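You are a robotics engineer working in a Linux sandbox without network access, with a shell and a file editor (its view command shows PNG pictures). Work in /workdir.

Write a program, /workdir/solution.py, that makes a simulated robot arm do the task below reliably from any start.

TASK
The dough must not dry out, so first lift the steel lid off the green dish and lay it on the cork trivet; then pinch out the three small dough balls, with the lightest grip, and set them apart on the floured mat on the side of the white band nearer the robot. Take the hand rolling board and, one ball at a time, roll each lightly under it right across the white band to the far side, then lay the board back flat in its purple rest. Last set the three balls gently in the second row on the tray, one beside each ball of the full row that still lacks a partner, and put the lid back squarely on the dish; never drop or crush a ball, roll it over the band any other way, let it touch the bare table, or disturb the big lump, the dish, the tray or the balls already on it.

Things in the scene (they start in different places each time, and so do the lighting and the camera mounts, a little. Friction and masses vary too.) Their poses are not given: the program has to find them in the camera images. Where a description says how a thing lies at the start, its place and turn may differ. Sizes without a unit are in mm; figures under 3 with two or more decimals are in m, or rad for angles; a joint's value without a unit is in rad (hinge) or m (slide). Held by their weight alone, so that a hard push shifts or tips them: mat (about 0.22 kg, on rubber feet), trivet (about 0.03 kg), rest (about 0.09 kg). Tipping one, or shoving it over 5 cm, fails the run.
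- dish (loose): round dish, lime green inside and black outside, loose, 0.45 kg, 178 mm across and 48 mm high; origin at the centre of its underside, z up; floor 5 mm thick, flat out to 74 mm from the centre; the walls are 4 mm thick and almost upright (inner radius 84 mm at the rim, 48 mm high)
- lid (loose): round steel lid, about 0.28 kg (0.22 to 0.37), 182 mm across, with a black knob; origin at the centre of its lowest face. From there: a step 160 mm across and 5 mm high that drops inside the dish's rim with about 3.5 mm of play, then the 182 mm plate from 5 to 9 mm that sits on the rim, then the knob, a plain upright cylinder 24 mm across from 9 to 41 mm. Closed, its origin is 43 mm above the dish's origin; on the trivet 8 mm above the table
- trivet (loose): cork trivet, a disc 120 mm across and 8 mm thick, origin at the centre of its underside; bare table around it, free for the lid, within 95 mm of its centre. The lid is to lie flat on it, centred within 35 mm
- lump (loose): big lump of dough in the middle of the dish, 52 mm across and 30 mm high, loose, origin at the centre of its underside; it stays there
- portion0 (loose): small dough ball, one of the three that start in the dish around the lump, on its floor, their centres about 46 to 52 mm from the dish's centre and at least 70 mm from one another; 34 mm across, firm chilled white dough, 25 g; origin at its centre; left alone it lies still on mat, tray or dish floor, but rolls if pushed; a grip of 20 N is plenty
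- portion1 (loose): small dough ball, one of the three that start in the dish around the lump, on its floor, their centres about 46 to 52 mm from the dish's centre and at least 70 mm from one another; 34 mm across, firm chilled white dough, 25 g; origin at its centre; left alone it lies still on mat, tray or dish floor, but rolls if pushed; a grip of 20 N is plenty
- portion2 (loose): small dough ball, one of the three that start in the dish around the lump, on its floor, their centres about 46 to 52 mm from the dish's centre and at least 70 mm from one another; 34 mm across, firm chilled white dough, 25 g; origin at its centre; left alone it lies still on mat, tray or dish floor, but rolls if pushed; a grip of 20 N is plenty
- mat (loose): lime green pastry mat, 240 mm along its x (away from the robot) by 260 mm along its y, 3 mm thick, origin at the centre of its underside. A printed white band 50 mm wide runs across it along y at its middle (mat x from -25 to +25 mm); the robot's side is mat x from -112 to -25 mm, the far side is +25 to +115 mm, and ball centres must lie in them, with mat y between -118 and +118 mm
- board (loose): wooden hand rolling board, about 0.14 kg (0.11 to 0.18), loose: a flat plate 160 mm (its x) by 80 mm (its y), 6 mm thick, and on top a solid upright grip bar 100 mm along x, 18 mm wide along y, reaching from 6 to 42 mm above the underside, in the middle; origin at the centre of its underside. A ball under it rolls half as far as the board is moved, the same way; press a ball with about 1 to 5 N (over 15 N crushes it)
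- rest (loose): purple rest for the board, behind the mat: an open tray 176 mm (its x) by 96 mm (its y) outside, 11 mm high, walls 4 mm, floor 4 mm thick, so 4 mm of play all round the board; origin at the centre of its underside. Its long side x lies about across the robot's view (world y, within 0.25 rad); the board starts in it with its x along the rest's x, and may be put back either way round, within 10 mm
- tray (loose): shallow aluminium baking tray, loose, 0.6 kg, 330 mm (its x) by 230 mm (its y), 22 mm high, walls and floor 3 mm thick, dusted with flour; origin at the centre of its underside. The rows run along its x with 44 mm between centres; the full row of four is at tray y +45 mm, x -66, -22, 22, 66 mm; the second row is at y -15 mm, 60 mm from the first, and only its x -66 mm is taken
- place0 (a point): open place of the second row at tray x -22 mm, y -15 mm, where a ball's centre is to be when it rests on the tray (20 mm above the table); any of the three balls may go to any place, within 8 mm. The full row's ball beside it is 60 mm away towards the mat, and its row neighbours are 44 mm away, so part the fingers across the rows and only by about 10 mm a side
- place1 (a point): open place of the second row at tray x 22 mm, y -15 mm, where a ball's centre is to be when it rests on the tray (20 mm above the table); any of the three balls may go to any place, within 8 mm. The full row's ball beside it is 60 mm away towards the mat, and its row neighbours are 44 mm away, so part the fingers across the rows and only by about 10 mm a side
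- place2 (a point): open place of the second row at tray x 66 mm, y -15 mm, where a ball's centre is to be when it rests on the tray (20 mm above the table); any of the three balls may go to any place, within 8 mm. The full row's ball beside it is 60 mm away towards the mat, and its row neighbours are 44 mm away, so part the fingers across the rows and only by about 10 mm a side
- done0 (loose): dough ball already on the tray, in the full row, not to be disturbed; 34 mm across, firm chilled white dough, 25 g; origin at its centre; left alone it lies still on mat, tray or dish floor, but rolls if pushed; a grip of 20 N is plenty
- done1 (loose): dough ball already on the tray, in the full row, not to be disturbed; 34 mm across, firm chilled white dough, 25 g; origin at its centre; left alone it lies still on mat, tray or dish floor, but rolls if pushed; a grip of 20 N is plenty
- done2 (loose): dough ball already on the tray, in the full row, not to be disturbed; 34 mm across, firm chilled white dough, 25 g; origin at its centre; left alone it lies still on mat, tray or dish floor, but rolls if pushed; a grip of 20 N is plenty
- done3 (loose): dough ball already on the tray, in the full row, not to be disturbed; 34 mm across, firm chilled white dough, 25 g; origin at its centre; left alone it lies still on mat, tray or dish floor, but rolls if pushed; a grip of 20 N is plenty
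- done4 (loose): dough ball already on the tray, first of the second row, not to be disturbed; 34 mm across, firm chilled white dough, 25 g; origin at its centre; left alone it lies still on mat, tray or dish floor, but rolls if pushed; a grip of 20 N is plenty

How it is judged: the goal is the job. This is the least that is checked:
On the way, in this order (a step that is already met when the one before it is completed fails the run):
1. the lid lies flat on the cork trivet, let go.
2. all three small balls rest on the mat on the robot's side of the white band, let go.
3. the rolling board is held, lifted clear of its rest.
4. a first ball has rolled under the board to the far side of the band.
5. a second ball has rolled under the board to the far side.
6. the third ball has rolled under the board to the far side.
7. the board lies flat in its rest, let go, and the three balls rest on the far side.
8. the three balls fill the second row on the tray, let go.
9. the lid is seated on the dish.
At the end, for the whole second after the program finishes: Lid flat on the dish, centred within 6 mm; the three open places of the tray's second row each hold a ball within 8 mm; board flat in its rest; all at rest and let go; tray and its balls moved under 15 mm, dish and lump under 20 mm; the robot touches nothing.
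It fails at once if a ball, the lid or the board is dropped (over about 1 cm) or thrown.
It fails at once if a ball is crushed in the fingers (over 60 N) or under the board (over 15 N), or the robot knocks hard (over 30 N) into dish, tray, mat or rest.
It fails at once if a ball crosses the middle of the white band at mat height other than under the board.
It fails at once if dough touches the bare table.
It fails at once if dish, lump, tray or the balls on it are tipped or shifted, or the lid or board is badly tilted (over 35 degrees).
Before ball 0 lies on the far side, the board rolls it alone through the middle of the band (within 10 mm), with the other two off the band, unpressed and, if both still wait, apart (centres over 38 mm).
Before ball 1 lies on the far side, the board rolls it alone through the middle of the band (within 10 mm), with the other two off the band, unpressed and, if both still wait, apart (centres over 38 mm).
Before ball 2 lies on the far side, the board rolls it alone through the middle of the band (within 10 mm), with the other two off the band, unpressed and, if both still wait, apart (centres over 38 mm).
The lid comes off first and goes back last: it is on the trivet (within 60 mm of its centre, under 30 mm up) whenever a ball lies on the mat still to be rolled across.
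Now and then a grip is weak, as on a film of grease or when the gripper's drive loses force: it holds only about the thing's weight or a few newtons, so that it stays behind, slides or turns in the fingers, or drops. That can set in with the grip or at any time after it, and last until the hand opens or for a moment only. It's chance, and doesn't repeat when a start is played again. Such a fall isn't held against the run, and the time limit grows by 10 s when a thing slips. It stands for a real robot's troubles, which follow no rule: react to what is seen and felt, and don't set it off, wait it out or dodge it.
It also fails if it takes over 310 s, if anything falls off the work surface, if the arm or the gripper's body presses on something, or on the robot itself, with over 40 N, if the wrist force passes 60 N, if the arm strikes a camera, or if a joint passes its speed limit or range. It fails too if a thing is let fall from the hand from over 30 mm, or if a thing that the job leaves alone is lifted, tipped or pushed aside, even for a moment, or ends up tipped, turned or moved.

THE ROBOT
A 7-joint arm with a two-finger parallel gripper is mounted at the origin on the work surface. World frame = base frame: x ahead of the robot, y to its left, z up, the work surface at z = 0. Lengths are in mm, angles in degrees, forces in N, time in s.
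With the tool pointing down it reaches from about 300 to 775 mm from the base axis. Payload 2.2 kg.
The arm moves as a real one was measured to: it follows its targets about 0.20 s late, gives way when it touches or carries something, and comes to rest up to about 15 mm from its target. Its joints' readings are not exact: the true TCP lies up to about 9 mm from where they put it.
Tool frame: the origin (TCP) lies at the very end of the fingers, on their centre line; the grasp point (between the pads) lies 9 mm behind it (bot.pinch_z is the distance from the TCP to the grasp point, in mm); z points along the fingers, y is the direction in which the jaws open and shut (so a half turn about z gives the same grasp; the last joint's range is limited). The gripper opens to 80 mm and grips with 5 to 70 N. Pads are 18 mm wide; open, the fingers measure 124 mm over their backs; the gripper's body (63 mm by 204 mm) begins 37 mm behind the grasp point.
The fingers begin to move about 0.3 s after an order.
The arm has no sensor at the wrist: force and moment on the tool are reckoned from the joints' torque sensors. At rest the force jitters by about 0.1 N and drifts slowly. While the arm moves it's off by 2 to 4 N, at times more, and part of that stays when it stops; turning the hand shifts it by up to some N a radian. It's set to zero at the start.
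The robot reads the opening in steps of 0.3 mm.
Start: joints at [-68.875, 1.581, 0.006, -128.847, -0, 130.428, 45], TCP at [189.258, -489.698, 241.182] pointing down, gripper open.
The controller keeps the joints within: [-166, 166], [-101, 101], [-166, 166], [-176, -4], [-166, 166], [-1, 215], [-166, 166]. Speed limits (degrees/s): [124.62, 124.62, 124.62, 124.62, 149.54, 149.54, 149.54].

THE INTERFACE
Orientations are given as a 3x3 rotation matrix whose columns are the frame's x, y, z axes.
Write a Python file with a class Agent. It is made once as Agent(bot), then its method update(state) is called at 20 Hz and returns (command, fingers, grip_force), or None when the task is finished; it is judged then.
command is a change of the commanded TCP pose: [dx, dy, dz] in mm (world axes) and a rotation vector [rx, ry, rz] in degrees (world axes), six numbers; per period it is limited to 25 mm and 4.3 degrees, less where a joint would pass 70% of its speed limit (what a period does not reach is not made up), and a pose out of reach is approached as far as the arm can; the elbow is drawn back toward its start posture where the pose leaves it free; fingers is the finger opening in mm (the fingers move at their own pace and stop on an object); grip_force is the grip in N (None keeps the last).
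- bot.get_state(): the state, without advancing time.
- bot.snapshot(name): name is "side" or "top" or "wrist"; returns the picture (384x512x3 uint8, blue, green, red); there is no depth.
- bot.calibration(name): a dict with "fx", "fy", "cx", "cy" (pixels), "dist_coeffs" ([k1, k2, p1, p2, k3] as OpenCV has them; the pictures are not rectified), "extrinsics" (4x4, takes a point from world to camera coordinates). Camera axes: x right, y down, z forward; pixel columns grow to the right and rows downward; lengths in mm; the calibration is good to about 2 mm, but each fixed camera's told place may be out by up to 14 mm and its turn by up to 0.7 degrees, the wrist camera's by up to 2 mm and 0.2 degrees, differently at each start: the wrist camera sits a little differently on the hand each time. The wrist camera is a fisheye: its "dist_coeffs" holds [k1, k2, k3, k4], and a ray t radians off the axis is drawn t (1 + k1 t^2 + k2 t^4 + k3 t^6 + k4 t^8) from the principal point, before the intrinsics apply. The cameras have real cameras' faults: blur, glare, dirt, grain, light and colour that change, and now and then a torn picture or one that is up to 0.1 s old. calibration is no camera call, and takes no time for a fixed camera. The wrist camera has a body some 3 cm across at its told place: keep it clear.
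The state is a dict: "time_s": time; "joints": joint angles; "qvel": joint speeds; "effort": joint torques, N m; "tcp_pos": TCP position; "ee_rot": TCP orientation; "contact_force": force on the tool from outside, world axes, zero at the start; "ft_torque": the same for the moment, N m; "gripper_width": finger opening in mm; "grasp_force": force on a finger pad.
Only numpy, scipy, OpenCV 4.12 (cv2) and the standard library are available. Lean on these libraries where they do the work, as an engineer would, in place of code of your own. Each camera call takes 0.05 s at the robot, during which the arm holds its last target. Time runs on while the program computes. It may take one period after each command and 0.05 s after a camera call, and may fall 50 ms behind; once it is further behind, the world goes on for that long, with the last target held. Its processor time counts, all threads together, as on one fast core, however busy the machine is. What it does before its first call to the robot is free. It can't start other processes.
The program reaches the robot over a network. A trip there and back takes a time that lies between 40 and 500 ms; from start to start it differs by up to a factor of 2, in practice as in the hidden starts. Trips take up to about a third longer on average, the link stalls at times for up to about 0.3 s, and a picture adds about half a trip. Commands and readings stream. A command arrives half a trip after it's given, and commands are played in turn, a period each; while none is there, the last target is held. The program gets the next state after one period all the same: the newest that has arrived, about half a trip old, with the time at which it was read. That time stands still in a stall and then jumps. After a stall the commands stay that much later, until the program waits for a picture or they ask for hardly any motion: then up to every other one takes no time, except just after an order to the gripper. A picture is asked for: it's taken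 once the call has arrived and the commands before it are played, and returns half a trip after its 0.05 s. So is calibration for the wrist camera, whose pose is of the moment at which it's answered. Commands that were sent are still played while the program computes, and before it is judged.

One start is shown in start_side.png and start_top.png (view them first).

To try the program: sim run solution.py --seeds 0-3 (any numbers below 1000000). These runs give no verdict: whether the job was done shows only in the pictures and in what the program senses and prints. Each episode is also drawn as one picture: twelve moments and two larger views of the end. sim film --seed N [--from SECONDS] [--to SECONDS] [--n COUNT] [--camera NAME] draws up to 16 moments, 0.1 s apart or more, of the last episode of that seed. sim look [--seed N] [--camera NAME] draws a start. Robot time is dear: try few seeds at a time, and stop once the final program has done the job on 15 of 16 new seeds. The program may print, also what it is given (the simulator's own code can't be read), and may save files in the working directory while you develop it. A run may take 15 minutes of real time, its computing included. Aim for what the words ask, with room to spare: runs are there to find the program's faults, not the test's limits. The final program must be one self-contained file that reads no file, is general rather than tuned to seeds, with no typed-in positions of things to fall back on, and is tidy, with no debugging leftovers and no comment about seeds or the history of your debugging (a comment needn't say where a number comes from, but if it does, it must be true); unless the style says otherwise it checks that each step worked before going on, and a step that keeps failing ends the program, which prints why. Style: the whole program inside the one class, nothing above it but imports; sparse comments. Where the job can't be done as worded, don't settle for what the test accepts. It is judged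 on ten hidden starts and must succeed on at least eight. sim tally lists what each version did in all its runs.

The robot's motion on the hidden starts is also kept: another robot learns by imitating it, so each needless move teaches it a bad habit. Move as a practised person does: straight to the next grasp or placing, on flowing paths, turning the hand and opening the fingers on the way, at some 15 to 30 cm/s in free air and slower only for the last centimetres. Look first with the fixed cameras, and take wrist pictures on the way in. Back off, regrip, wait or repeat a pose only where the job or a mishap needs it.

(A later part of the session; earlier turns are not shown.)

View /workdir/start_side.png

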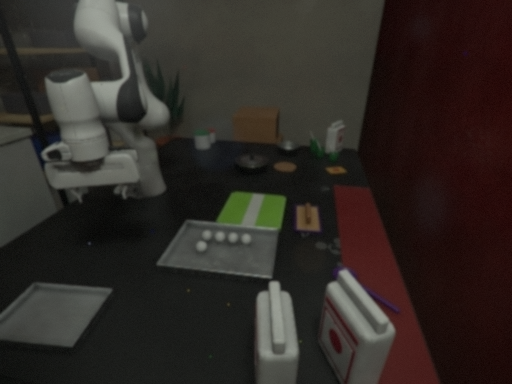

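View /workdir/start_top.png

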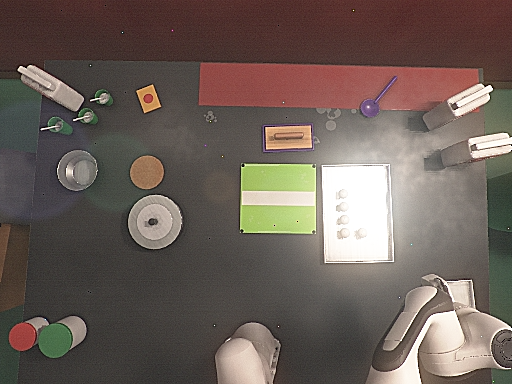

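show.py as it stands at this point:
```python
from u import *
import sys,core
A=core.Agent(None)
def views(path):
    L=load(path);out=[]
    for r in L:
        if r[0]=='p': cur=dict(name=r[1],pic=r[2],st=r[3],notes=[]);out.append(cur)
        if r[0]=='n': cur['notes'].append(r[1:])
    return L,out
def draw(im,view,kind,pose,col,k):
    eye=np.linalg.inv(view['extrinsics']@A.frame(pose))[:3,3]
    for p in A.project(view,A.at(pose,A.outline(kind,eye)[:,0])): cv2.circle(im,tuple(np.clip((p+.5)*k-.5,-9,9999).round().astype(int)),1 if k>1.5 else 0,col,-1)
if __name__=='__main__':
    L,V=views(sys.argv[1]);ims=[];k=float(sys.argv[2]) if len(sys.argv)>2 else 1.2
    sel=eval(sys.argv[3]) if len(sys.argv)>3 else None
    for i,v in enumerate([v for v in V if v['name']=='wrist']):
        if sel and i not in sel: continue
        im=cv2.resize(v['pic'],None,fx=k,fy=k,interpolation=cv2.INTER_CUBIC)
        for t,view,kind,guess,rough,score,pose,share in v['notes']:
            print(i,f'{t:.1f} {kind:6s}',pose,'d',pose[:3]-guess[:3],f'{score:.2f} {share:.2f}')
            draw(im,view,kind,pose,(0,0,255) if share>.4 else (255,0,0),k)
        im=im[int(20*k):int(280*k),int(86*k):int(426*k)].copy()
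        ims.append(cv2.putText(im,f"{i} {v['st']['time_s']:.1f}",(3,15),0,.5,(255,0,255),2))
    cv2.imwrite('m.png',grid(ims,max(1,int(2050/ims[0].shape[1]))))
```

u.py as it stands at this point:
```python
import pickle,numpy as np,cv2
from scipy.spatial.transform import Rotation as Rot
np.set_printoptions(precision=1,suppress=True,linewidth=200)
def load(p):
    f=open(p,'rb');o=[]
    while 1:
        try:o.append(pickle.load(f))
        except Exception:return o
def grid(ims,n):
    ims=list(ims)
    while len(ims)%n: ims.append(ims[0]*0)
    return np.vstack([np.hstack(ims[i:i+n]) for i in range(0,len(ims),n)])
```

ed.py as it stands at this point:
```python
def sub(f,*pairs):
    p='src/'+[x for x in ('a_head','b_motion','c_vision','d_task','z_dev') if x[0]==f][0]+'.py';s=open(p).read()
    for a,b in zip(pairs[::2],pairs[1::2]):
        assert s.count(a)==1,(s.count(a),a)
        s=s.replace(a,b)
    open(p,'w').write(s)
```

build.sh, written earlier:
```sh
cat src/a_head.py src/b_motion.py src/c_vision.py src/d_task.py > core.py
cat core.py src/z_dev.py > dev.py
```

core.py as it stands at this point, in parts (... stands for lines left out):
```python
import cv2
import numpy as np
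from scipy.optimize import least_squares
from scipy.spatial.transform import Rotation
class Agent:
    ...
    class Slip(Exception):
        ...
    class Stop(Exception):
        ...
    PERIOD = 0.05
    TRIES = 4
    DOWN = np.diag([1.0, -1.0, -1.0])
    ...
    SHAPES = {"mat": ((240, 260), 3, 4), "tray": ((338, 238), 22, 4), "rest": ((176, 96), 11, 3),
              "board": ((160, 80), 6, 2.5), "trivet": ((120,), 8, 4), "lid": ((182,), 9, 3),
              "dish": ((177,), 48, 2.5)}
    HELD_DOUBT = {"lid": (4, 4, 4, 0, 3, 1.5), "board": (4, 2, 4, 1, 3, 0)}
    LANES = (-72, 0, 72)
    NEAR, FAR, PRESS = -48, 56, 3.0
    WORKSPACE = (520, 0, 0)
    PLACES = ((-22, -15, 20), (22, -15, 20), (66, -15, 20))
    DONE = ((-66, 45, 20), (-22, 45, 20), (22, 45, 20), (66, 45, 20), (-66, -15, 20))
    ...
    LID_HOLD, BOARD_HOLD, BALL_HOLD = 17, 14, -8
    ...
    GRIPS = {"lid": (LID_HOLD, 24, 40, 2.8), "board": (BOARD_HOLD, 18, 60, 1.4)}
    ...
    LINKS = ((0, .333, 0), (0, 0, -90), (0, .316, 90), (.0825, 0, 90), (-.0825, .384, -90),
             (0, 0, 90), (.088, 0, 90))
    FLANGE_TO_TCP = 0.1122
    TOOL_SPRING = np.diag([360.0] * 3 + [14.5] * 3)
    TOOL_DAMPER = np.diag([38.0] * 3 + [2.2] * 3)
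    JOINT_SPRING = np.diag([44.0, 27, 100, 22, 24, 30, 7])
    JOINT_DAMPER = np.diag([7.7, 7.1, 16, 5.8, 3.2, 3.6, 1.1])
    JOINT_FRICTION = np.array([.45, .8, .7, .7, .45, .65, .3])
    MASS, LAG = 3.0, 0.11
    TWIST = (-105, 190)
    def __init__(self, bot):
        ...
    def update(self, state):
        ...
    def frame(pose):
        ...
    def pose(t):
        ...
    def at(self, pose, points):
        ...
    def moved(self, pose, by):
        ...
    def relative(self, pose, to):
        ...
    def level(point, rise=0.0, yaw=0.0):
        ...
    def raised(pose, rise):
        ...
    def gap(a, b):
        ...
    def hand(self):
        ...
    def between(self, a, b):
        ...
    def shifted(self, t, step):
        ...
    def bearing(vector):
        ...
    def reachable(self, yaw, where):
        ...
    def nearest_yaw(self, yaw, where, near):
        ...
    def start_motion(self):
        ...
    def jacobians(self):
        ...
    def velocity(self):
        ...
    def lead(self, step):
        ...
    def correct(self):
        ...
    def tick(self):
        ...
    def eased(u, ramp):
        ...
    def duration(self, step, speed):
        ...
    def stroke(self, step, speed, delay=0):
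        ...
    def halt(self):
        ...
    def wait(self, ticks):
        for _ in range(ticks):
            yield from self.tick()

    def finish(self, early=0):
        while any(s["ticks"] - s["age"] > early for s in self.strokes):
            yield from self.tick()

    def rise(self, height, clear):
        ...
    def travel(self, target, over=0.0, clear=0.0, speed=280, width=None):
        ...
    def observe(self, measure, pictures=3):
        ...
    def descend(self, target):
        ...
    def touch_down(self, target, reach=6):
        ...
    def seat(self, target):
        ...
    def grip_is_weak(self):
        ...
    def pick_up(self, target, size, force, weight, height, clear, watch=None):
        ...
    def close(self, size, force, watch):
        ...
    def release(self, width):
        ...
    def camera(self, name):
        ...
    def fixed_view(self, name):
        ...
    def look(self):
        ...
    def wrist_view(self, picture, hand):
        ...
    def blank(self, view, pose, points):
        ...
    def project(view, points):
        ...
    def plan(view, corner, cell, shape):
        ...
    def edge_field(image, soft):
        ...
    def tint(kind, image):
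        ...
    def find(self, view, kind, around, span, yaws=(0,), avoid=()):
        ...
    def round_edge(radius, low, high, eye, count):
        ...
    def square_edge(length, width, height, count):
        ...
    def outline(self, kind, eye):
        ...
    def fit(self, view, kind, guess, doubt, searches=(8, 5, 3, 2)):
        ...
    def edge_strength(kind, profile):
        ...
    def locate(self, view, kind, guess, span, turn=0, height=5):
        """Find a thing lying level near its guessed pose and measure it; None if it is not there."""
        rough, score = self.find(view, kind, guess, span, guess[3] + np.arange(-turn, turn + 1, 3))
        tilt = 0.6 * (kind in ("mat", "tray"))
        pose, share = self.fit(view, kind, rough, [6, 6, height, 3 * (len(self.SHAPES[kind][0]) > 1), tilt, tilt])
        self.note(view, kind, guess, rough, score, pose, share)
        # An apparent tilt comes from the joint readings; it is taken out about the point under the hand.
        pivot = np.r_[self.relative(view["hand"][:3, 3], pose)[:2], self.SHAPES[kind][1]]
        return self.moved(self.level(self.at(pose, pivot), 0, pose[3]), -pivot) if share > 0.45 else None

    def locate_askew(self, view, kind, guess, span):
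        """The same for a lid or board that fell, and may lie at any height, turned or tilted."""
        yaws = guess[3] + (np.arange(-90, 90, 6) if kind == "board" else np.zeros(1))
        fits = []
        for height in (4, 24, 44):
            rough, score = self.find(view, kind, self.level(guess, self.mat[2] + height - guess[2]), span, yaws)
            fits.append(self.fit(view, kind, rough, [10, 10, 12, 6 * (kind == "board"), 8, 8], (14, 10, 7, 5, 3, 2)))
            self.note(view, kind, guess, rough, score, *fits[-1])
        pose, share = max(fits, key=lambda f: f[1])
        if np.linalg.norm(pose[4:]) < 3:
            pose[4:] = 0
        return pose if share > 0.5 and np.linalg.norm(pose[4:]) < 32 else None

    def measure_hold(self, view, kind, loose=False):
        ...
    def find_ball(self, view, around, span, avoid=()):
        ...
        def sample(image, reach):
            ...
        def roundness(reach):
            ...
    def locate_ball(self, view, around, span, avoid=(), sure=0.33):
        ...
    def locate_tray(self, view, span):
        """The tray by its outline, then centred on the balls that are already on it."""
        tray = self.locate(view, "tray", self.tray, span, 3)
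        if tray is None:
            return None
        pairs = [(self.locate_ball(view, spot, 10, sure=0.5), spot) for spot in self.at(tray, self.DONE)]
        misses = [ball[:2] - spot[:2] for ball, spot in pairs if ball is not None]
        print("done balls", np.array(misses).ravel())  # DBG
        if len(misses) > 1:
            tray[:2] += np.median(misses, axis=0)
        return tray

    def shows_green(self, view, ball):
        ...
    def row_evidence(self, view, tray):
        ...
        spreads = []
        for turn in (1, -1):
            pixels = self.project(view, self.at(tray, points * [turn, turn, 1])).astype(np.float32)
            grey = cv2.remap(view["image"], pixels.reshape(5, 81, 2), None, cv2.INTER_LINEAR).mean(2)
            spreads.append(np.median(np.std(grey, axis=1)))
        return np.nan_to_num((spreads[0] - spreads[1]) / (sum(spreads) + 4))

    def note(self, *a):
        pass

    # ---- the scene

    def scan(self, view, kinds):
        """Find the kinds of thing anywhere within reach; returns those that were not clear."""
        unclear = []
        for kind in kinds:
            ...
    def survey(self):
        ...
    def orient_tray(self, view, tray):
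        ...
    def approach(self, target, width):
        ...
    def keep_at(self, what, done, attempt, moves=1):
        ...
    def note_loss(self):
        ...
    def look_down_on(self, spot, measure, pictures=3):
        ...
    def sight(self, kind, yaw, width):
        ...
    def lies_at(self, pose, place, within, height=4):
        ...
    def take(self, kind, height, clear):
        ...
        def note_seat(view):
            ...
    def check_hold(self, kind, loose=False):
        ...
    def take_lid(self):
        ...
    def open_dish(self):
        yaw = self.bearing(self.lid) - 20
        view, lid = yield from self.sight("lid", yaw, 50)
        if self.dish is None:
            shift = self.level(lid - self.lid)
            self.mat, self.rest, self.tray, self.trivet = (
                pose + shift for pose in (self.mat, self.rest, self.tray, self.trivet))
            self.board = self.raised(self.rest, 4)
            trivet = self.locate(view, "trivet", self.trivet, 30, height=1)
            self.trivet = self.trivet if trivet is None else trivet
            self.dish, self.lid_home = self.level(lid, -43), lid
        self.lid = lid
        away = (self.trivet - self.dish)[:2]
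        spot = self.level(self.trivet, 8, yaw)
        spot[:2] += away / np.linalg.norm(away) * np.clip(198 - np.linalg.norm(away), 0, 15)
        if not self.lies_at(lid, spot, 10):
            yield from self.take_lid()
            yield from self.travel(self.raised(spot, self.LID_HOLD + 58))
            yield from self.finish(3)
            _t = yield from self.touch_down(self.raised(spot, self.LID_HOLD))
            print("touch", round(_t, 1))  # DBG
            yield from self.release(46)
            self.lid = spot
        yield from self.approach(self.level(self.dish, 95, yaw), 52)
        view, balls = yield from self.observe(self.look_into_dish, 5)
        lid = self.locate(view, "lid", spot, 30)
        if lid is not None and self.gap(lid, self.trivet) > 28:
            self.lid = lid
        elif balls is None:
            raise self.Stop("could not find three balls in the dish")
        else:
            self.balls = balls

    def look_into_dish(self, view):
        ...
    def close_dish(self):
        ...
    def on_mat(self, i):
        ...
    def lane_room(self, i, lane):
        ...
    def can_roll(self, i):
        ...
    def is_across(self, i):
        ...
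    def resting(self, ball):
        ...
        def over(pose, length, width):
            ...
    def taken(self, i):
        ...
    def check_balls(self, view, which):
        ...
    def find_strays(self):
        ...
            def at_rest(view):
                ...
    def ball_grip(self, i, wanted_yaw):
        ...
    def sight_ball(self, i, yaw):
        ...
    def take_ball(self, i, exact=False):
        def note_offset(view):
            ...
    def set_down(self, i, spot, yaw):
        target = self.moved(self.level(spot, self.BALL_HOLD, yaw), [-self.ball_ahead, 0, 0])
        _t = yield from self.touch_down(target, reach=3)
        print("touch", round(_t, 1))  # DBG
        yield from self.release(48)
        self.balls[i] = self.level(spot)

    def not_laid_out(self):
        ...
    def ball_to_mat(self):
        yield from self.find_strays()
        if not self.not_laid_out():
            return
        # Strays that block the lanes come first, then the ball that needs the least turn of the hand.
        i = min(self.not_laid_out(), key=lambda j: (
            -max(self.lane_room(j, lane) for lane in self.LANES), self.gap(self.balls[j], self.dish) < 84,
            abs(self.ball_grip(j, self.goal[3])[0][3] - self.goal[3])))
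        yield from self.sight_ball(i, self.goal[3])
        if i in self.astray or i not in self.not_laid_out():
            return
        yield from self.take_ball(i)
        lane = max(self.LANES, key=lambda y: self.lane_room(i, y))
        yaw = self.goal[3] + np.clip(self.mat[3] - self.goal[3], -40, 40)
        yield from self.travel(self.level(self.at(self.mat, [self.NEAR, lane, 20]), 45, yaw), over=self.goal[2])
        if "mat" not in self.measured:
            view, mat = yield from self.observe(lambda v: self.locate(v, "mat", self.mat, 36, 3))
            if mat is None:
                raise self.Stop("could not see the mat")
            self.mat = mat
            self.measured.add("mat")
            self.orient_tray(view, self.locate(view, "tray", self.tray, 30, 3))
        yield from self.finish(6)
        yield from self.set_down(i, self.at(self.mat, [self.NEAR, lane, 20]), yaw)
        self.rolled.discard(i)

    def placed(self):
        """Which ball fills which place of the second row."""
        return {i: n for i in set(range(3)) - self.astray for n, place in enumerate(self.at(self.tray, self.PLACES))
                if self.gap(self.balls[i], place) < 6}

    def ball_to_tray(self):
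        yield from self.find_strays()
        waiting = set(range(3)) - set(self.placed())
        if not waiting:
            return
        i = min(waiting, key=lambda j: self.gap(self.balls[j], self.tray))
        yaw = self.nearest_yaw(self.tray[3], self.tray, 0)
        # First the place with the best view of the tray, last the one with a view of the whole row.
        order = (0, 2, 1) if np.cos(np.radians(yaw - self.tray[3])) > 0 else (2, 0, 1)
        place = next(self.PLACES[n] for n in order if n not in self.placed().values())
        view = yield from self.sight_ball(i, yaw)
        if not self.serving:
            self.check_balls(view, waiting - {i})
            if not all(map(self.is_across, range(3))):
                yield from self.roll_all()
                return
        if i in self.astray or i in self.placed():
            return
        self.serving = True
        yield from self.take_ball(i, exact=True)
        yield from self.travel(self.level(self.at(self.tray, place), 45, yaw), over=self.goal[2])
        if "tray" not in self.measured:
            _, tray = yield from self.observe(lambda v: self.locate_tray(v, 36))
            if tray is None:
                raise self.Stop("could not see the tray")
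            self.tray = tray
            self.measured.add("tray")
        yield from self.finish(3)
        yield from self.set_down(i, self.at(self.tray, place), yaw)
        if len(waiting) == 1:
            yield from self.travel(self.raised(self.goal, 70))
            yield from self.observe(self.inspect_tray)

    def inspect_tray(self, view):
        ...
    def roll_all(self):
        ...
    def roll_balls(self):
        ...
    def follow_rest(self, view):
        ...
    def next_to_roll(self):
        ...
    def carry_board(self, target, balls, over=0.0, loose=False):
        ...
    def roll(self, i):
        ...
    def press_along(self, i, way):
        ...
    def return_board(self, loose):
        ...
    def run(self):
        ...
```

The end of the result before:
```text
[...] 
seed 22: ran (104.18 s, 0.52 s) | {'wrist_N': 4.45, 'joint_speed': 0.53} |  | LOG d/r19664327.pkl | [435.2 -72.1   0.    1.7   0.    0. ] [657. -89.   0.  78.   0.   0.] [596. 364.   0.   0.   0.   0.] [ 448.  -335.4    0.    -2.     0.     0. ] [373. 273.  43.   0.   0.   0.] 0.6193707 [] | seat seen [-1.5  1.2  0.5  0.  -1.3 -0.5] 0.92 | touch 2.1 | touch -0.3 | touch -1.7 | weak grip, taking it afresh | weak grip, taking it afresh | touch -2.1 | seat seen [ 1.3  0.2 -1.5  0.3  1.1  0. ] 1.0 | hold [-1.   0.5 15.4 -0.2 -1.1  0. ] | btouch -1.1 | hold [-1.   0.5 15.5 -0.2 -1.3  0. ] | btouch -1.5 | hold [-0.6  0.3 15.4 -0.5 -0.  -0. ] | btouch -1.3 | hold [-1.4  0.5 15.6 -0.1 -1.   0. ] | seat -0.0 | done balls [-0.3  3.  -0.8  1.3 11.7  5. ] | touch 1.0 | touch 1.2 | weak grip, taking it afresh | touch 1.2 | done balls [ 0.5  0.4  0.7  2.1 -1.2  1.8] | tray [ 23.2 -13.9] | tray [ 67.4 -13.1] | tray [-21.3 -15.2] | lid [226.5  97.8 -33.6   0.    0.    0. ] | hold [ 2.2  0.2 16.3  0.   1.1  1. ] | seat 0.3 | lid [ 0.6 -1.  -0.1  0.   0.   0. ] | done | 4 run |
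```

```bash
cd /workdir && python3 show.py d/r19665442.pkl 2.5 "list(range(12,23))" | grep -v lid; python3 - <<'EOF'
from u import *
import core
A=core.Agent(None)
S=[r for r in load('d/r19665442.pkl') if r[0]=='s']
for a,b in zip(S,S[1:]):
    if 'ball_to_tray' in a[3] and ('release' in a[3])!=('release' in b[3]): print(round(a[1]['time_s'],1),a[3][-2:],a[2][:4].round(1),a[1]['tcp_pos'].round(1))
EOF
```

View /workdir/m.png

```text
12 64.4 ball   [500.6 -61.7  23.2   0.    0.    0. ] d [-0.1  0.2  0. ] 0.94 0.81
12 64.4 ball   [498.6  78.6  23.2   0.    0.    0. ] d [-0.2 -3.4  0. ] 0.79 0.86
12 64.4 ball   [497.7   7.7  23.2   0.    0.    0. ] d [-1.9 -2.4  0. ] 0.79 0.89
13 65.8 ball   [500.6 -60.3  23.2   0.    0.    0. ] d [-0.1  1.4  0. ] 0.91 1.00
14 68.3 tray   [ 439.9 -302.6    3.     8.5    0.1   -0.6] d [-4.3 -1.2  0.7] 0.63 1.00
14 68.3 ball   [ 367.1 -266.7   23.2    0.     0.     0. ] d [-0.9  0.9  0. ] 0.48 1.00
14 68.3 ball   [ 411.2 -261.3   23.2    0.     0.     0. ] d [-0.3 -0.2  0. ] 0.89 0.86
14 68.3 ball   [ 453.8 -254.5   23.2    0.     0.     0. ] d [-1.2  0.1  0. ] 0.72 0.92
14 68.3 ball   [ 498.3 -247.4   23.2    0.     0.     0. ] d [-0.2  0.7  0. ] 0.65 0.94
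14 68.3 ball   [ 388.2 -318.2   23.2    0.     0.     0. ] d [11.4  8.8  0. ] 0.77 0.52
15 72.8 ball   [499.3   8.5  23.2   0.    0.    0. ] d [-0.3 -1.5  0. ] 0.91 0.78
16 74.2 ball   [498.1   9.9  23.2   0.    0.    0. ] d [-1.2  1.4  0. ] 0.87 1.00
18 81.1 ball   [501.2  80.8  23.2   0.    0.    0. ] d [ 2.3 -1.3  0. ] 0.93 0.78
19 82.5 ball   [499.9  82.1  23.2   0.    0.    0. ] d [-1.3  1.3  0. ] 0.86 0.96
20 84.4 ball   [501.4  79.9  23.2   0.    0.    0. ] d [ 0.2 -0.9  0. ] 0.75 0.88
21 89.9 tray   [ 438.3 -304.8    2.7    8.4    0.3   -0.6] d [-1.3 -2.8 -0.4] 0.54 1.00
21 89.9 ball   [ 366.5 -269.7   22.7    0.     0.     0. ] d [0. 0. 0.] 0.00 0.00
21 89.9 ball   [ 412.  -263.2   22.7    0.     0.     0. ] d [2. 0. 0.] 0.28 0.00
21 89.9 ball   [ 453.5 -256.    22.7    0.     0.     0. ] d [-0.   0.8  0. ] 0.89 0.89
21 89.9 ball   [ 496.3 -246.5   22.7    0.     0.     0. ] d [-0.8  3.8  0. ] 0.61 0.64
21 89.9 ball   [ 373.3 -328.6   22.7    0.     0.     0. ] d [-2.   0.4  0. ] 0.71 0.86
21 89.9 ball   [ 466.2 -314.5   22.7    0.     0.     0. ] d [4.7 0.9 0. ] 0.97 1.00
21 89.9 ball   [ 421.  -322.1   22.7    0.     0.     0. ] d [ 3.  -0.3  0. ] 0.97 1.00
21 89.9 ball   [ 508.8 -307.6   22.7    0.     0.     0. ] d [3.8 1.4 0. ] 0.93 0.94
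69.7 ['set_down', 'touch_down'] [ 420.  -320.1   10.8    7. ] [ 420.4 -319.2   15.1]
70.2 ['set_down', 'release'] [ 420.  -320.1   13.5    7. ] [ 421.4 -319.6   14.9]
77.7 ['set_down', 'touch_down'] [ 507.8 -307.    10.8    8.5] [ 508.3 -306.5   15.2]
78.2 ['set_down', 'release'] [ 507.8 -307.    13.7    8.5] [ 509.1 -306.8   15. ]
83.4 ['pick_up', 'touch_down'] [501.2  80.8  10.9   8.5] [502.4  80.1  15. ]
83.9 ['pick_up', 'release'] [501.2  80.8  13.8   8.5] [502.7  80.2  15.1]
88.2 ['set_down', 'touch_down'] [ 463.7 -313.5   10.1    8.5] [ 464.3 -312.7   14.4]
88.8 ['set_down', 'release'] [ 463.7 -313.5   13.1    8.5] [ 465.2 -313.1   14.5]
```

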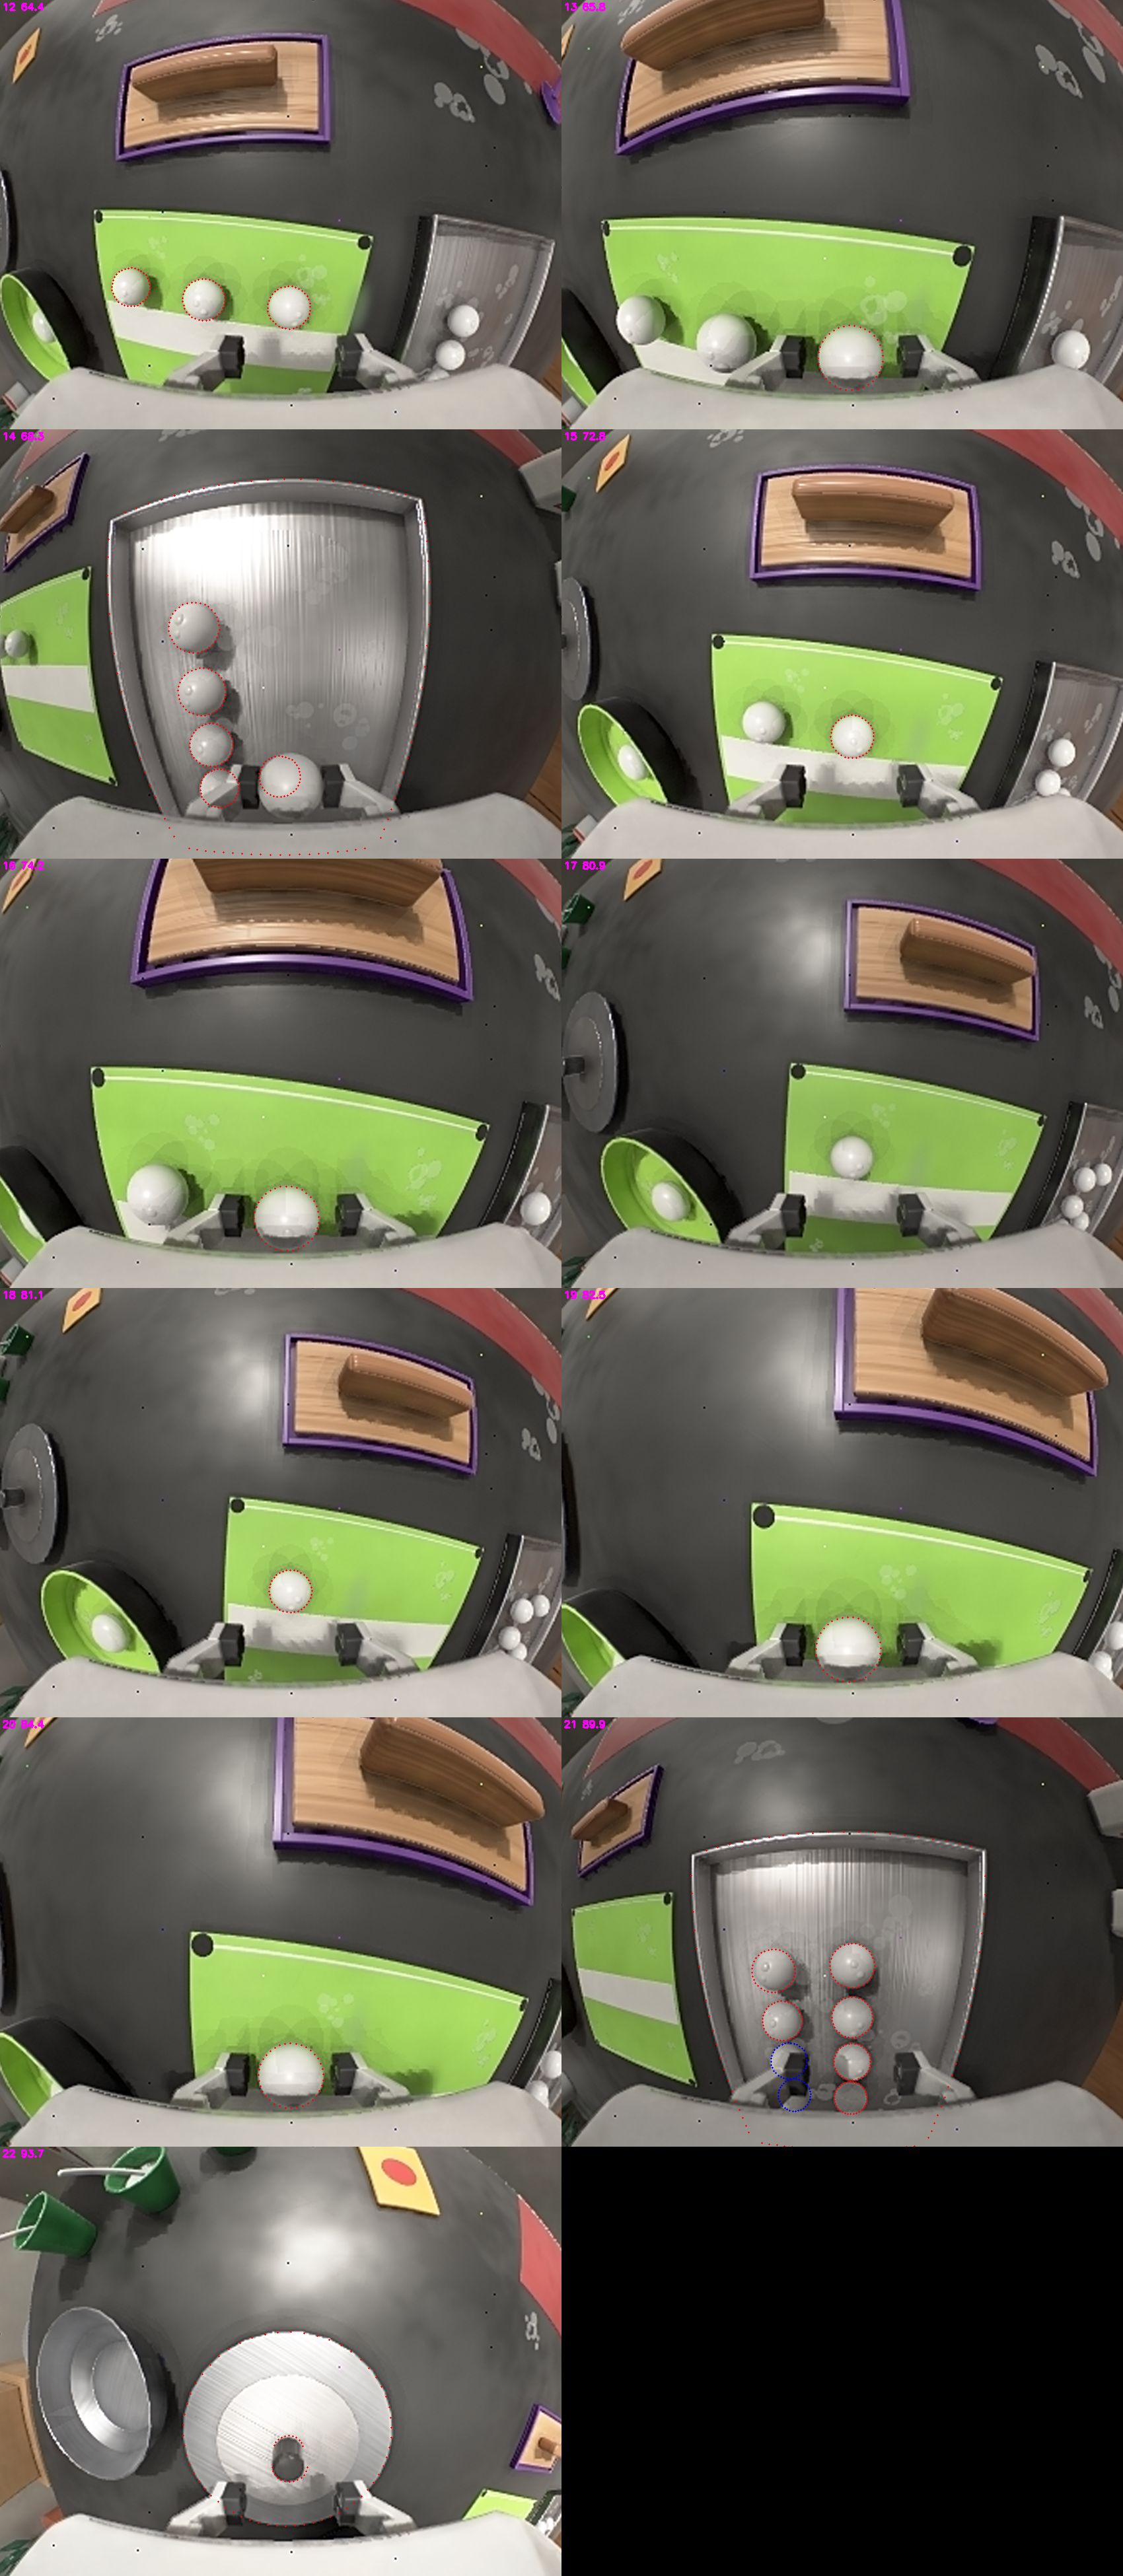

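```bash
cd /workdir && cat > e8.py <<'EOF'
from ed import sub
sub('c','''        misses = [ball[:2] - spot[:2] for ball, spot in pairs if ball is not None]
''','''        misses = [ball[:2] - spot[:2] for ball, spot in pairs if ball is not None and self.gap(ball, spot) < 8]
''','''        if len(misses) > 1:
            tray[:2] += np.median(misses, axis=0)
''','''        tray[:2] += np.median(misses + [(0, 0)], axis=0)
''')
sub('d','self.gap(self.balls[i], place) < 6}','self.gap(self.balls[i], place) < 6.5}',
'self.locate(v, "mat", self.mat, 36, 3))','self.locate(v, "mat", self.mat, 36, 3), 8)',
'self.locate_tray(v, 36))','self.locate_tray(v, 36), 8)','self.observe(self.look_into_dish, 5)','self.observe(self.look_into_dish, 8)')
EOF
python3 e8.py; cat > final.py <<'EOF'
import re
s=open('core.py').read()
s=s.replace('''
    def note(self, *a):
        pass
''','')
s=''.join(l for l in s.splitlines(True) if '# DBG' not in l and 'self.note(' not in l).replace('_t = yield from','yield from')
open('solution.py','w').write(s.rstrip()+'\n')
EOF
sh build.sh; python3 final.py; awk 'length>118{print FILENAME": "FNR": "length}' solution.py; python3 -m pyflakes solution.py; wc solution.py; sed -n '/# ---- the scene/,$p' solution.py
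```

```text
solution.py: 768: 121
solution.py: 890: 122
solution.py: 1079: 121
solution.py: 1083: 121
 1179  6963 58817 solution.py
    # ---- the scene

    def scan(self, view, kinds):
        """Find the kinds of thing anywhere within reach; returns those that were not clear."""
        unclear = []
        for kind in kinds:
            around, span = self.level(self.WORKSPACE, 43 * (kind == "lid")), (240, 560)
            if kind == "rest":
                around, span = self.moved(self.mat, [240, 0, 0]), (70, 160)
            yaws = {"mat": range(-12, 13, 3), "rest": range(72, 109, 3), "tray": range(-90, 90, 6)}
            taken = [(self.mat, 170), (self.rest, 100), (self.tray, 170)] if kind not in yaws else []
            pose, score = self.find(view, kind, around, span, yaws.get(kind, [0]), taken)
            if kind in ("mat", "tray"):
                pose = self.fit(view, kind, pose, [5, 5, 0, 4, 0, 0], (4, 2))[0]
            setattr(self, kind, pose)
            if score < (0.6 if view["fisheye"] else 0.7):
                unclear.append(kind)
        return unclear

    def survey(self):
        self.wrist = self.camera("wrist")
        self.wrist["extrinsics"] = self.wrist["extrinsics"] @ self.hand()
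        top = self.fixed_view("top")
        unclear = self.scan(top, ("mat", "rest", "tray", "trivet", "lid"))
        if "tray" not in unclear:
            self.orient_tray(top, self.tray)
        if unclear:
            yield from self.travel(self.level(self.WORKSPACE + np.array([-100, 0, 230])))
            _, found = yield from self.observe(lambda view: None if self.scan(view, unclear) else True)
            if not found:
                raise self.Stop(f"could not find the {' and the '.join(unclear)}")

    def orient_tray(self, view, tray):
        """Turn the tray's pose by half if, over all views so far, the finished balls lie the other way."""
        self.row_votes += 0 if tray is None else self.row_evidence(view, tray)
        if self.row_votes < 0:
            self.tray, self.row_votes = self.moved(self.tray, [0, 0, 0, 180]), -self.row_votes

    def approach(self, target, width):
        """Bring the empty hand to the target, first up and out from whatever it is down beside."""
        yield from self.travel(target, clear=32 * (self.goal[2] < self.mat[2] + 68), width=width)

    def keep_at(self, what, done, attempt, moves=1):
        """Repeat attempt until done() holds, with a few tries to spare for mishaps."""
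        for _ in range(moves + self.TRIES):
            if done():
                return
            try:
                yield from attempt()
            except self.Slip:
                print("lost the grip while trying to", what)
                yield from self.note_loss()
        if not done():
            raise self.Stop(f"could not {what}")

    def note_loss(self):
        """Stop, open the hand, and remember about where the thing was lost."""
        where = self.pose(self.hand())
        if self.handling in ("lid", "board"):
            pose = getattr(self, self.handling)
            setattr(self, self.handling, np.r_[where[:2], pose[2], self.goal[3], 0, 0])
        else:
            self.ruled_out = self.ruled_out + [where] if self.held_width is None else []
            self.balls[self.handling][:2] = where[:2]
        self.astray.add(self.handling)
        self.halt()
        self.goal[2] = max(self.goal[2], where[2])
        yield from self.release(50)

    def look_down_on(self, spot, measure, pictures=3):
        """Raise the wrist camera over a spot, for a wide view."""
        yaw = self.reachable(self.goal[3], spot)
        target = self.moved(self.level(spot, self.mat[2] + 150 - spot[2], yaw), [-25, 0, 0])
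        target[:2] *= min(1, 720 / np.linalg.norm(target[:2]))
        yield from self.approach(target, 50)
        return (yield from self.observe(measure, pictures))

    def sight(self, kind, yaw, width):
        """Hover over the lid or the board and measure it, searching first if it has strayed."""
        pose = getattr(self, kind)
        if kind not in self.astray:
            guess = self.level(pose, 0, yaw)
            yield from self.approach(self.raised(guess, 72), width)
            view, found = yield from self.observe(lambda v: self.locate(v, kind, guess, 36, 6 * (kind == "board")))
            if found is not None:
                return view, found
        _, pose = yield from self.look_down_on(pose, lambda v: self.locate_askew(v, kind, self.level(pose, 0, yaw), 130))
        if pose is None:
            raise self.Stop(f"could not find the {kind}")
        if kind == "board":
            pose = self.moved(pose, [0, 0, 0, self.nearest_yaw(pose[3], pose, yaw) - pose[3]])
        yield from self.approach(self.moved(pose, [0, 0, 76]), width)
        view, closer = yield from self.observe(lambda v: self.locate_askew(v, kind, pose, 20))
        self.astray.discard(kind)
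        return view, pose if closer is None else closer

    def lies_at(self, pose, place, within, height=4):
        return self.gap(pose, place) < within and abs(pose[2] - place[2]) < height and not pose[4:].any()

    def take(self, kind, height, clear):
        """Pick up the lid or the board.

        The first time, its seat is measured from the grip: setting it back just so cancels the
        errors of camera and arm.
        """
        pose, (rise, size, force, weight) = getattr(self, kind), self.GRIPS[kind]

        def note_seat(view):
            seat, share = self.fit(view, kind, pose, self.HELD_DOUBT[kind])
            self.seats.setdefault(kind, seat if share > 0.5 else pose)

        self.handling = kind
        yield from self.pick_up(self.moved(pose, [0, 0, rise]), size, force, weight, height, clear,
                                None if kind in self.seats else note_seat)
        self.hold = self.relative(self.gripped_at, pose) * [0, 0, 1, 0, 0, 0]

    def check_hold(self, kind, loose=False):
        view, hold = yield from self.observe(lambda v: self.measure_hold(v, kind, loose))
        self.hold = self.hold if hold is None else hold
        return view

    # ---- the lid

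    def take_lid(self):
        below_rim = self.lid_home[2] - self.lid[2]
        yield from self.take("lid", max(28, below_rim + 22), max(28, below_rim + 14))

    def open_dish(self):
        yaw = self.bearing(self.lid) - 20
        view, lid = yield from self.sight("lid", yaw, 50)
        if self.dish is None:
            shift = self.level(lid - self.lid)
            self.mat, self.rest, self.tray, self.trivet = (
                pose + shift for pose in (self.mat, self.rest, self.tray, self.trivet))
            self.board = self.raised(self.rest, 4)
            trivet = self.locate(view, "trivet", self.trivet, 30, height=1)
            self.trivet = self.trivet if trivet is None else trivet
            self.dish, self.lid_home = self.level(lid, -43), lid
        self.lid = lid
        away = (self.trivet - self.dish)[:2]
        spot = self.level(self.trivet, 8, yaw)
        spot[:2] += away / np.linalg.norm(away) * np.clip(198 - np.linalg.norm(away), 0, 15)
        if not self.lies_at(lid, spot, 10):
            yield from self.take_lid()
            yield from self.travel(self.raised(spot, self.LID_HOLD + 58))
            yield from self.finish(3)
            yield from self.touch_down(self.raised(spot, self.LID_HOLD))
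            yield from self.release(46)
            self.lid = spot
        yield from self.approach(self.level(self.dish, 95, yaw), 52)
        view, balls = yield from self.observe(self.look_into_dish, 8)
        lid = self.locate(view, "lid", spot, 30)
        if lid is not None and self.gap(lid, self.trivet) > 28:
            self.lid = lid
        elif balls is None:
            raise self.Stop("could not find three balls in the dish")
        else:
            self.balls = balls

    def look_into_dish(self, view):
        dish = self.locate(view, "dish", self.dish, 16, height=2)
        self.dish = self.dish if dish is None else dish
        balls = []
        for _ in range(3):
            taken = [(self.dish, 38)] + [(ball, 32) for ball in balls]
            balls.append(self.locate_ball(view, self.level(self.dish, 22), 66, taken))
            if balls[-1] is None:
                return None
        return balls

    def close_dish(self):
        _, self.lid = yield from self.sight("lid", self.lid_home[3], 50)
        self.closed = self.lies_at(self.lid, self.lid_home, 6, 1.7)
        if self.closed:
            return
        yield from self.take_lid()
        seat = self.seats["lid"]
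        yield from self.travel(self.level(seat, self.LID_HOLD + 22, seat[3]), speed=240)
        yield from self.check_hold("lid")
        yield from self.seat(self.moved(seat, self.hold))
        yield from self.release(50)
        self.lid = self.level(self.goal, self.lid_home[2] - self.goal[2], self.lid_home[3])

    # ---- the balls

    def on_mat(self, i):
        return self.relative(self.balls[i][:3], self.mat)[:2]

    def lane_room(self, i, lane):
        """How far to the side of a lane the other balls on the mat lie, up to ample."""
        others = (self.on_mat(j) for j in range(3) if j != i)
        return min([58] + [abs(y - lane) for x, y in others if abs(x) < 125 and abs(y) < 135])

    def can_roll(self, i):
        x, y = self.on_mat(i)
        in_lane = min(abs(y - lane) for lane in self.LANES) < 14
        return (i not in self.astray and -66 < x < (33 if i in self.rolled else -34)
                and in_lane and self.lane_room(i, y) > 50)

    def is_across(self, i):
        x, y = self.on_mat(i)
        return i in self.rolled and i not in self.astray and 33 <= x < 108 and abs(y) < 112

    def resting(self, ball):
        """The ball at the height of whatever lies under it."""
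        def over(pose, length, width):
            return (abs(self.relative(ball[:3], pose)[:2]) < [length / 2, width / 2]).all()

        supports = ((self.gap(ball, self.dish) < 84, self.dish[2] + 5), (self.gap(ball, self.lid) < 88, self.lid[2] + 11),
                    (over(self.rest, 170, 90), self.mat[2] + 10), (over(self.tray, 330, 230), self.tray[2] + 3),
                    (over(self.mat, 240, 260), self.mat[2] + 3), (True, self.mat[2]))
        return self.level([*ball[:2], 17 + next(height for under, height in supports if under)])

    def taken(self, i):
        """Spots (point, radius) where ball i cannot be."""
        others = [(ball, 28) for j, ball in enumerate(self.balls) if j != i and j not in self.astray]
        return others + [(p, 28) for p in self.at(self.tray, self.DONE)] + [(self.dish, 36)]

    def check_balls(self, view, which):
        """Follow balls that have moved, and mark those that are gone."""
        for i in set(which) - self.astray:
            ball = self.locate_ball(view, self.balls[i], 22, self.taken(i), 0.6)
            if ball is None and self.shows_green(view, self.balls[i]):
                ball = self.locate_ball(view, self.balls[i], 110, self.taken(i), 0.6)
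                if ball is None:
                    self.astray.add(i)
            if ball is not None and self.gap(ball, self.balls[i]) > 0.08 * self.gap(ball, self.goal):
                self.balls[i] = ball

    def find_strays(self):
        for i in sorted(self.astray & {0, 1, 2}):
            spot = self.level(self.balls[i], self.mat[2] + 20 - self.balls[i][2])
            barred = [(p, 12) for p in self.ruled_out[1:]] + [(self.lid, 30)]
            sightings = []

            def at_rest(view):
                if "tray" not in self.measured and self.gap(spot, self.tray) < 400:
                    tray = self.locate(view, "tray", self.tray, 36, 3)
                    self.tray = self.tray if tray is None else tray
                sightings.append(self.locate_ball(view, spot, 260, barred + self.taken(i), 0.5))
                last = sightings[-2:]
                still = len(last) == 2 and all(p is not None for p in last) and self.gap(*last) < 3
                return last[1] if still else None

            view, ball = yield from self.look_down_on(spot, at_rest, 8)
            if ball is None:
                ball = self.locate_ball(self.fixed_view("top"), self.level(self.WORKSPACE, 20), 400,
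                                        barred + self.taken(i), 0.5)
            if ball is None or not 300 < np.linalg.norm(ball[:2]) < 775:
                raise self.Stop("could not find a fallen ball within reach")
            self.balls[i] = self.resting(ball)
            self.astray.discard(i)
            self.check_balls(view, {0, 1, 2} - {i})

    def ball_grip(self, i, wanted_yaw):
        """The hand pose and opening for ball i that leave the fingers room to close, turning little."""
        ball = self.balls[i]
        walls = ((self.dish, self.round_edge(86, 0, 0, (0, 0), 120)), (self.tray, self.square_edge(327, 227, 0, 60)),
                 (self.rest, self.square_edge(172, 92, 0, 30)))
        discs = np.array([(*p[:2], radius - 11) for p, radius in self.taken(i)]
                         + [(*p[:2], 3) for pose, edge in walls for p in self.at(pose, edge[:, 0])])
        options = []
        for yaw in wanted_yaw + np.arange(-90, 90, 5):
            c, s = np.cos(np.radians(yaw)), np.sin(np.radians(yaw))
            x, y = ((discs[:, :2] - ball[:2]) @ [[c, -s], [s, c]]).T
            yaw = self.nearest_yaw(yaw, ball, wanted_yaw)
            for width, shift in ((52, 0), (44, 0), (44, 4), (44, -4)):
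                outside = np.maximum([abs(x - shift) - 10, np.maximum(15 - abs(y), abs(y) - width / 2 - 20)], 0)
                room = (np.hypot(*outside) - discs[:, 2]).min()
                cost = -min(room, 7) + 0.02 * abs(yaw - wanted_yaw) + 0.5 * (52 - width + abs(shift))
                options.append((cost, yaw, shift, width))
        _, yaw, shift, width = min(options)
        return self.moved(self.level(ball, self.BALL_HOLD, yaw), [shift, 0, 0]), width

    def sight_ball(self, i, yaw):
        """Hover over ball i and measure it; if glare hides it, its last known place stands."""
        target, width = self.ball_grip(i, yaw)
        yield from self.approach(self.raised(target, 60), width)
        if self.just_seen:
            self.just_seen = False
            yield from self.finish(4)
            return None
        view, ball = yield from self.observe(lambda v: self.locate_ball(v, self.balls[i], 22, self.taken(i)), 2)
        if ball is not None:
            self.balls[i] = ball
        elif self.shows_green(view, self.balls[i]):
            self.astray.add(i)
        return view

    def take_ball(self, i, exact=False):
        def note_offset(view):
            ball = self.locate_ball(view, self.balls[i], 8)
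            if ball is not None:
                self.ball_ahead = self.relative(ball, self.pose(view["hand"]))[0]

        target, self.width = self.ball_grip(i, self.goal[3])
        self.handling, self.ball_ahead = i, self.relative(self.balls[i], target)[0]
        height, clear = (62, 50) if self.gap(target, self.dish) < 84 else (58, 36)
        yield from self.pick_up(target, 34, 5, 0.25, height, clear, note_offset if exact else None)
        self.ruled_out = []

    def set_down(self, i, spot, yaw):
        target = self.moved(self.level(spot, self.BALL_HOLD, yaw), [-self.ball_ahead, 0, 0])
        yield from self.touch_down(target, reach=3)
        yield from self.release(48)
        self.balls[i] = self.level(spot)

    def not_laid_out(self):
        return [i for i in range(3) if not self.can_roll(i) and not self.is_across(i)]

    def ball_to_mat(self):
        yield from self.find_strays()
        if not self.not_laid_out():
            return
        # Strays that block the lanes come first, then the ball that needs the least turn of the hand.
        i = min(self.not_laid_out(), key=lambda j: (
            -max(self.lane_room(j, lane) for lane in self.LANES), self.gap(self.balls[j], self.dish) < 84,
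            abs(self.ball_grip(j, self.goal[3])[0][3] - self.goal[3])))
        yield from self.sight_ball(i, self.goal[3])
        if i in self.astray or i not in self.not_laid_out():
            return
        yield from self.take_ball(i)
        lane = max(self.LANES, key=lambda y: self.lane_room(i, y))
        yaw = self.goal[3] + np.clip(self.mat[3] - self.goal[3], -40, 40)
        yield from self.travel(self.level(self.at(self.mat, [self.NEAR, lane, 20]), 45, yaw), over=self.goal[2])
        if "mat" not in self.measured:
            view, mat = yield from self.observe(lambda v: self.locate(v, "mat", self.mat, 36, 3), 8)
            if mat is None:
                raise self.Stop("could not see the mat")
            self.mat = mat
            self.measured.add("mat")
            self.orient_tray(view, self.locate(view, "tray", self.tray, 30, 3))
        yield from self.finish(6)
        yield from self.set_down(i, self.at(self.mat, [self.NEAR, lane, 20]), yaw)
        self.rolled.discard(i)

    def placed(self):
        """Which ball fills which place of the second row."""
        return {i: n for i in set(range(3)) - self.astray for n, place in enumerate(self.at(self.tray, self.PLACES))
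                if self.gap(self.balls[i], place) < 6.5}

    def ball_to_tray(self):
        yield from self.find_strays()
        waiting = set(range(3)) - set(self.placed())
        if not waiting:
            return
        i = min(waiting, key=lambda j: self.gap(self.balls[j], self.tray))
        yaw = self.nearest_yaw(self.tray[3], self.tray, 0)
        # First the place with the best view of the tray, last the one with a view of the whole row.
        order = (0, 2, 1) if np.cos(np.radians(yaw - self.tray[3])) > 0 else (2, 0, 1)
        place = next(self.PLACES[n] for n in order if n not in self.placed().values())
        view = yield from self.sight_ball(i, yaw)
        if not self.serving:
            self.check_balls(view, waiting - {i})
            if not all(map(self.is_across, range(3))):
                yield from self.roll_all()
                return
        if i in self.astray or i in self.placed():
            return
        self.serving = True
        yield from self.take_ball(i, exact=True)
        yield from self.travel(self.level(self.at(self.tray, place), 45, yaw), over=self.goal[2])
        if "tray" not in self.measured:
            _, tray = yield from self.observe(lambda v: self.locate_tray(v, 36), 8)
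            if tray is None:
                raise self.Stop("could not see the tray")
            self.tray = tray
            self.measured.add("tray")
        yield from self.finish(3)
        yield from self.set_down(i, self.at(self.tray, place), yaw)
        if len(waiting) == 1:
            yield from self.travel(self.raised(self.goal, 70))
            yield from self.observe(self.inspect_tray)

    def inspect_tray(self, view):
        """Measure the three balls on the tray; None if glare hides any, whose last place then stands."""
        tray = self.locate_tray(view, 16)
        if tray is None:
            return None
        self.balls = [self.level(self.moved(tray, self.relative(ball, self.tray))) for ball in self.balls]
        self.tray, seen = tray, 0
        for i, spot in enumerate(self.balls):
            ball = self.locate_ball(view, spot, 12, self.taken(i), 0.42)
            if ball is None:
                ball = self.locate_ball(view, spot, 90, self.taken(i), 0.6)
            if ball is not None:
                self.balls[i], seen = ball, seen + 1
        return seen == 3 or None

    # ---- the board

    def roll_all(self):
        yield from self.keep_at("roll the balls across the band",
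                                lambda: self.board_home and all(map(self.is_across, range(3))), self.roll_balls)

    def roll_balls(self):
        if "board" not in self.astray:
            yield from self.keep_at("set the balls out on the mat", lambda: not self.not_laid_out(), self.ball_to_mat, 3)
        yaw = self.nearest_yaw(self.board[3], self.board, self.goal[3])
        view, self.board = yield from self.sight("board", yaw, 44)
        self.follow_rest(view)
        self.board_home = all(map(self.is_across, range(3))) and self.lies_at(self.board, self.raised(self.rest, 4), 4.5)
        if self.board_home:
            return
        yield from self.take("board", max(32, self.mat[2] + 59 - self.board[2]), 30)
        firm = True
        for _ in range(3 + self.TRIES):
            if firm and self.next_to_roll() is not None:
                firm = yield from self.roll(self.next_to_roll())
        yield from self.return_board(not firm)

    def follow_rest(self, view):
        """Measure the rest; if a mishap has shoved it, the board's seat moves with it."""
        first = "board" not in self.seats
        if first:
            self.rest = self.level(self.board, -4, self.board[3])
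        if self.gap(self.board, self.rest) < 90:
            rest = self.locate(view, "rest", self.rest, 6 if first else 20, height=0.3)
            if rest is not None:
                rest[2] = self.rest[2]
                if not first and self.gap(rest, self.rest) + abs(rest[3] - self.rest[3]) > 3:
                    self.seats["board"] = self.moved(rest, self.relative(self.seats["board"], self.rest))
                self.rest = rest

    def next_to_roll(self):
        waiting = [] if self.not_laid_out() else filter(self.can_roll, range(3))
        return min(waiting, key=lambda i: (i not in self.rolled, self.on_mat(i)[1]), default=None)

    def carry_board(self, target, balls, over=0.0, loose=False):
        """Carry the board to the target, and there check its hold and the balls."""
        clear = 14 * (self.goal[2] < self.mat[2] + 48 + self.BOARD_HOLD)
        yield from self.travel(target, over=over, clear=clear, speed=260)
        view = yield from self.check_hold("board", loose)
        held = self.pose(view["hand"] @ np.linalg.inv(self.frame(self.hold)))
        self.blank(view, held, self.square_edge(162, 82, 6, 20)[:, 0])
        self.check_balls(view, balls)

    def roll(self, i):
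        """Roll ball i to the far side; False if the board has to be gripped afresh."""
        x, y = self.on_mat(i)
        # The board moves twice as far as the ball, which passes under its middle half way.
        start = self.moved(self.mat, [x - (self.FAR - x) / 2, y, 37])
        yield from self.carry_board(self.raised(start, self.BOARD_HOLD + 22), {0, 1, 2} - {i})
        slid, _, height, _, pitch, _ = self.hold
        if self.grip_is_weak() or abs(pitch) > 7 or height > self.BOARD_HOLD + 10 or abs(slid) > 10:
            print("the board is loose in the fingers")
            return False
        if self.next_to_roll() != i:
            return True
        target = self.moved(start, [0, 0, height, 0, pitch * (abs(pitch) > 3)])
        touched = yield from self.touch_down(target, reach=9)
        if -9 < touched < 7 and (yield from self.press_along(i, self.FAR - x)):
            return True
        print("the board lost the ball")
        self.astray.add(i)
        return False

    def press_along(self, i, way):
        """Draw the board over ball i with a steady light press; False if the two give way."""
        self.rolled.add(i)
        (x, y), origin = self.on_mat(i), self.state["tcp_pos"]
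        weight, press, idle, sound = self.load, self.PRESS, 0, True
        self.stroke(self.at(self.mat, [2 * way, 0, 0]) - self.mat[:3], 100, 2)
        while sound and idle < 6:
            felt = np.mean(self.forces) - self.free_force
            press = np.clip(press + 0.1 * (self.PRESS - felt), -3, 9)
            self.load = weight - press
            yield from self.tick()
            idle += not self.strokes
            sound = abs(self.state["tcp_pos"][2] - origin[2]) < 7 and felt < 9 and not self.grip_is_weak()
            self.balls[i] = self.level(self.at(self.mat, [x + self.gap(self.state["tcp_pos"], origin) / 2, y, 20]))
        self.halt()
        self.load, self.touching = weight, False
        return sound

    def return_board(self, loose):
        # A board that has swung in the fingers needs more room.
        seat, lift = self.seats["board"], self.BOARD_HOLD + 30 * loose
        yield from self.carry_board(self.level(seat, lift + 40, seat[3]), self.rolled, self.mat[2] + lift + 59, loose)
        self.board_home = yield from self.seat(self.moved(seat, self.hold))
        yield from self.release(42)
        self.board = self.level(seat, 0, seat[3])

    # ---- the job

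    def run(self):
        self.start_motion()
        self.dish = self.handling = None
        self.seats = {}
        self.balls, self.ruled_out, self.row_votes = [], [], 0
        self.astray, self.measured, self.rolled = set(), set(), set()
        self.board_home = self.serving = self.closed = False
        self.just_seen = True
        yield from self.survey()
        yield from self.keep_at("lay the lid on the trivet", lambda: self.balls, self.open_dish)
        yield from self.roll_all()
        yield from self.keep_at("fill the second row", lambda: len(self.placed()) == 3, self.ball_to_tray, 3)
        yield from self.keep_at("put the lid back", lambda: self.closed, self.close_dish, 2)
```

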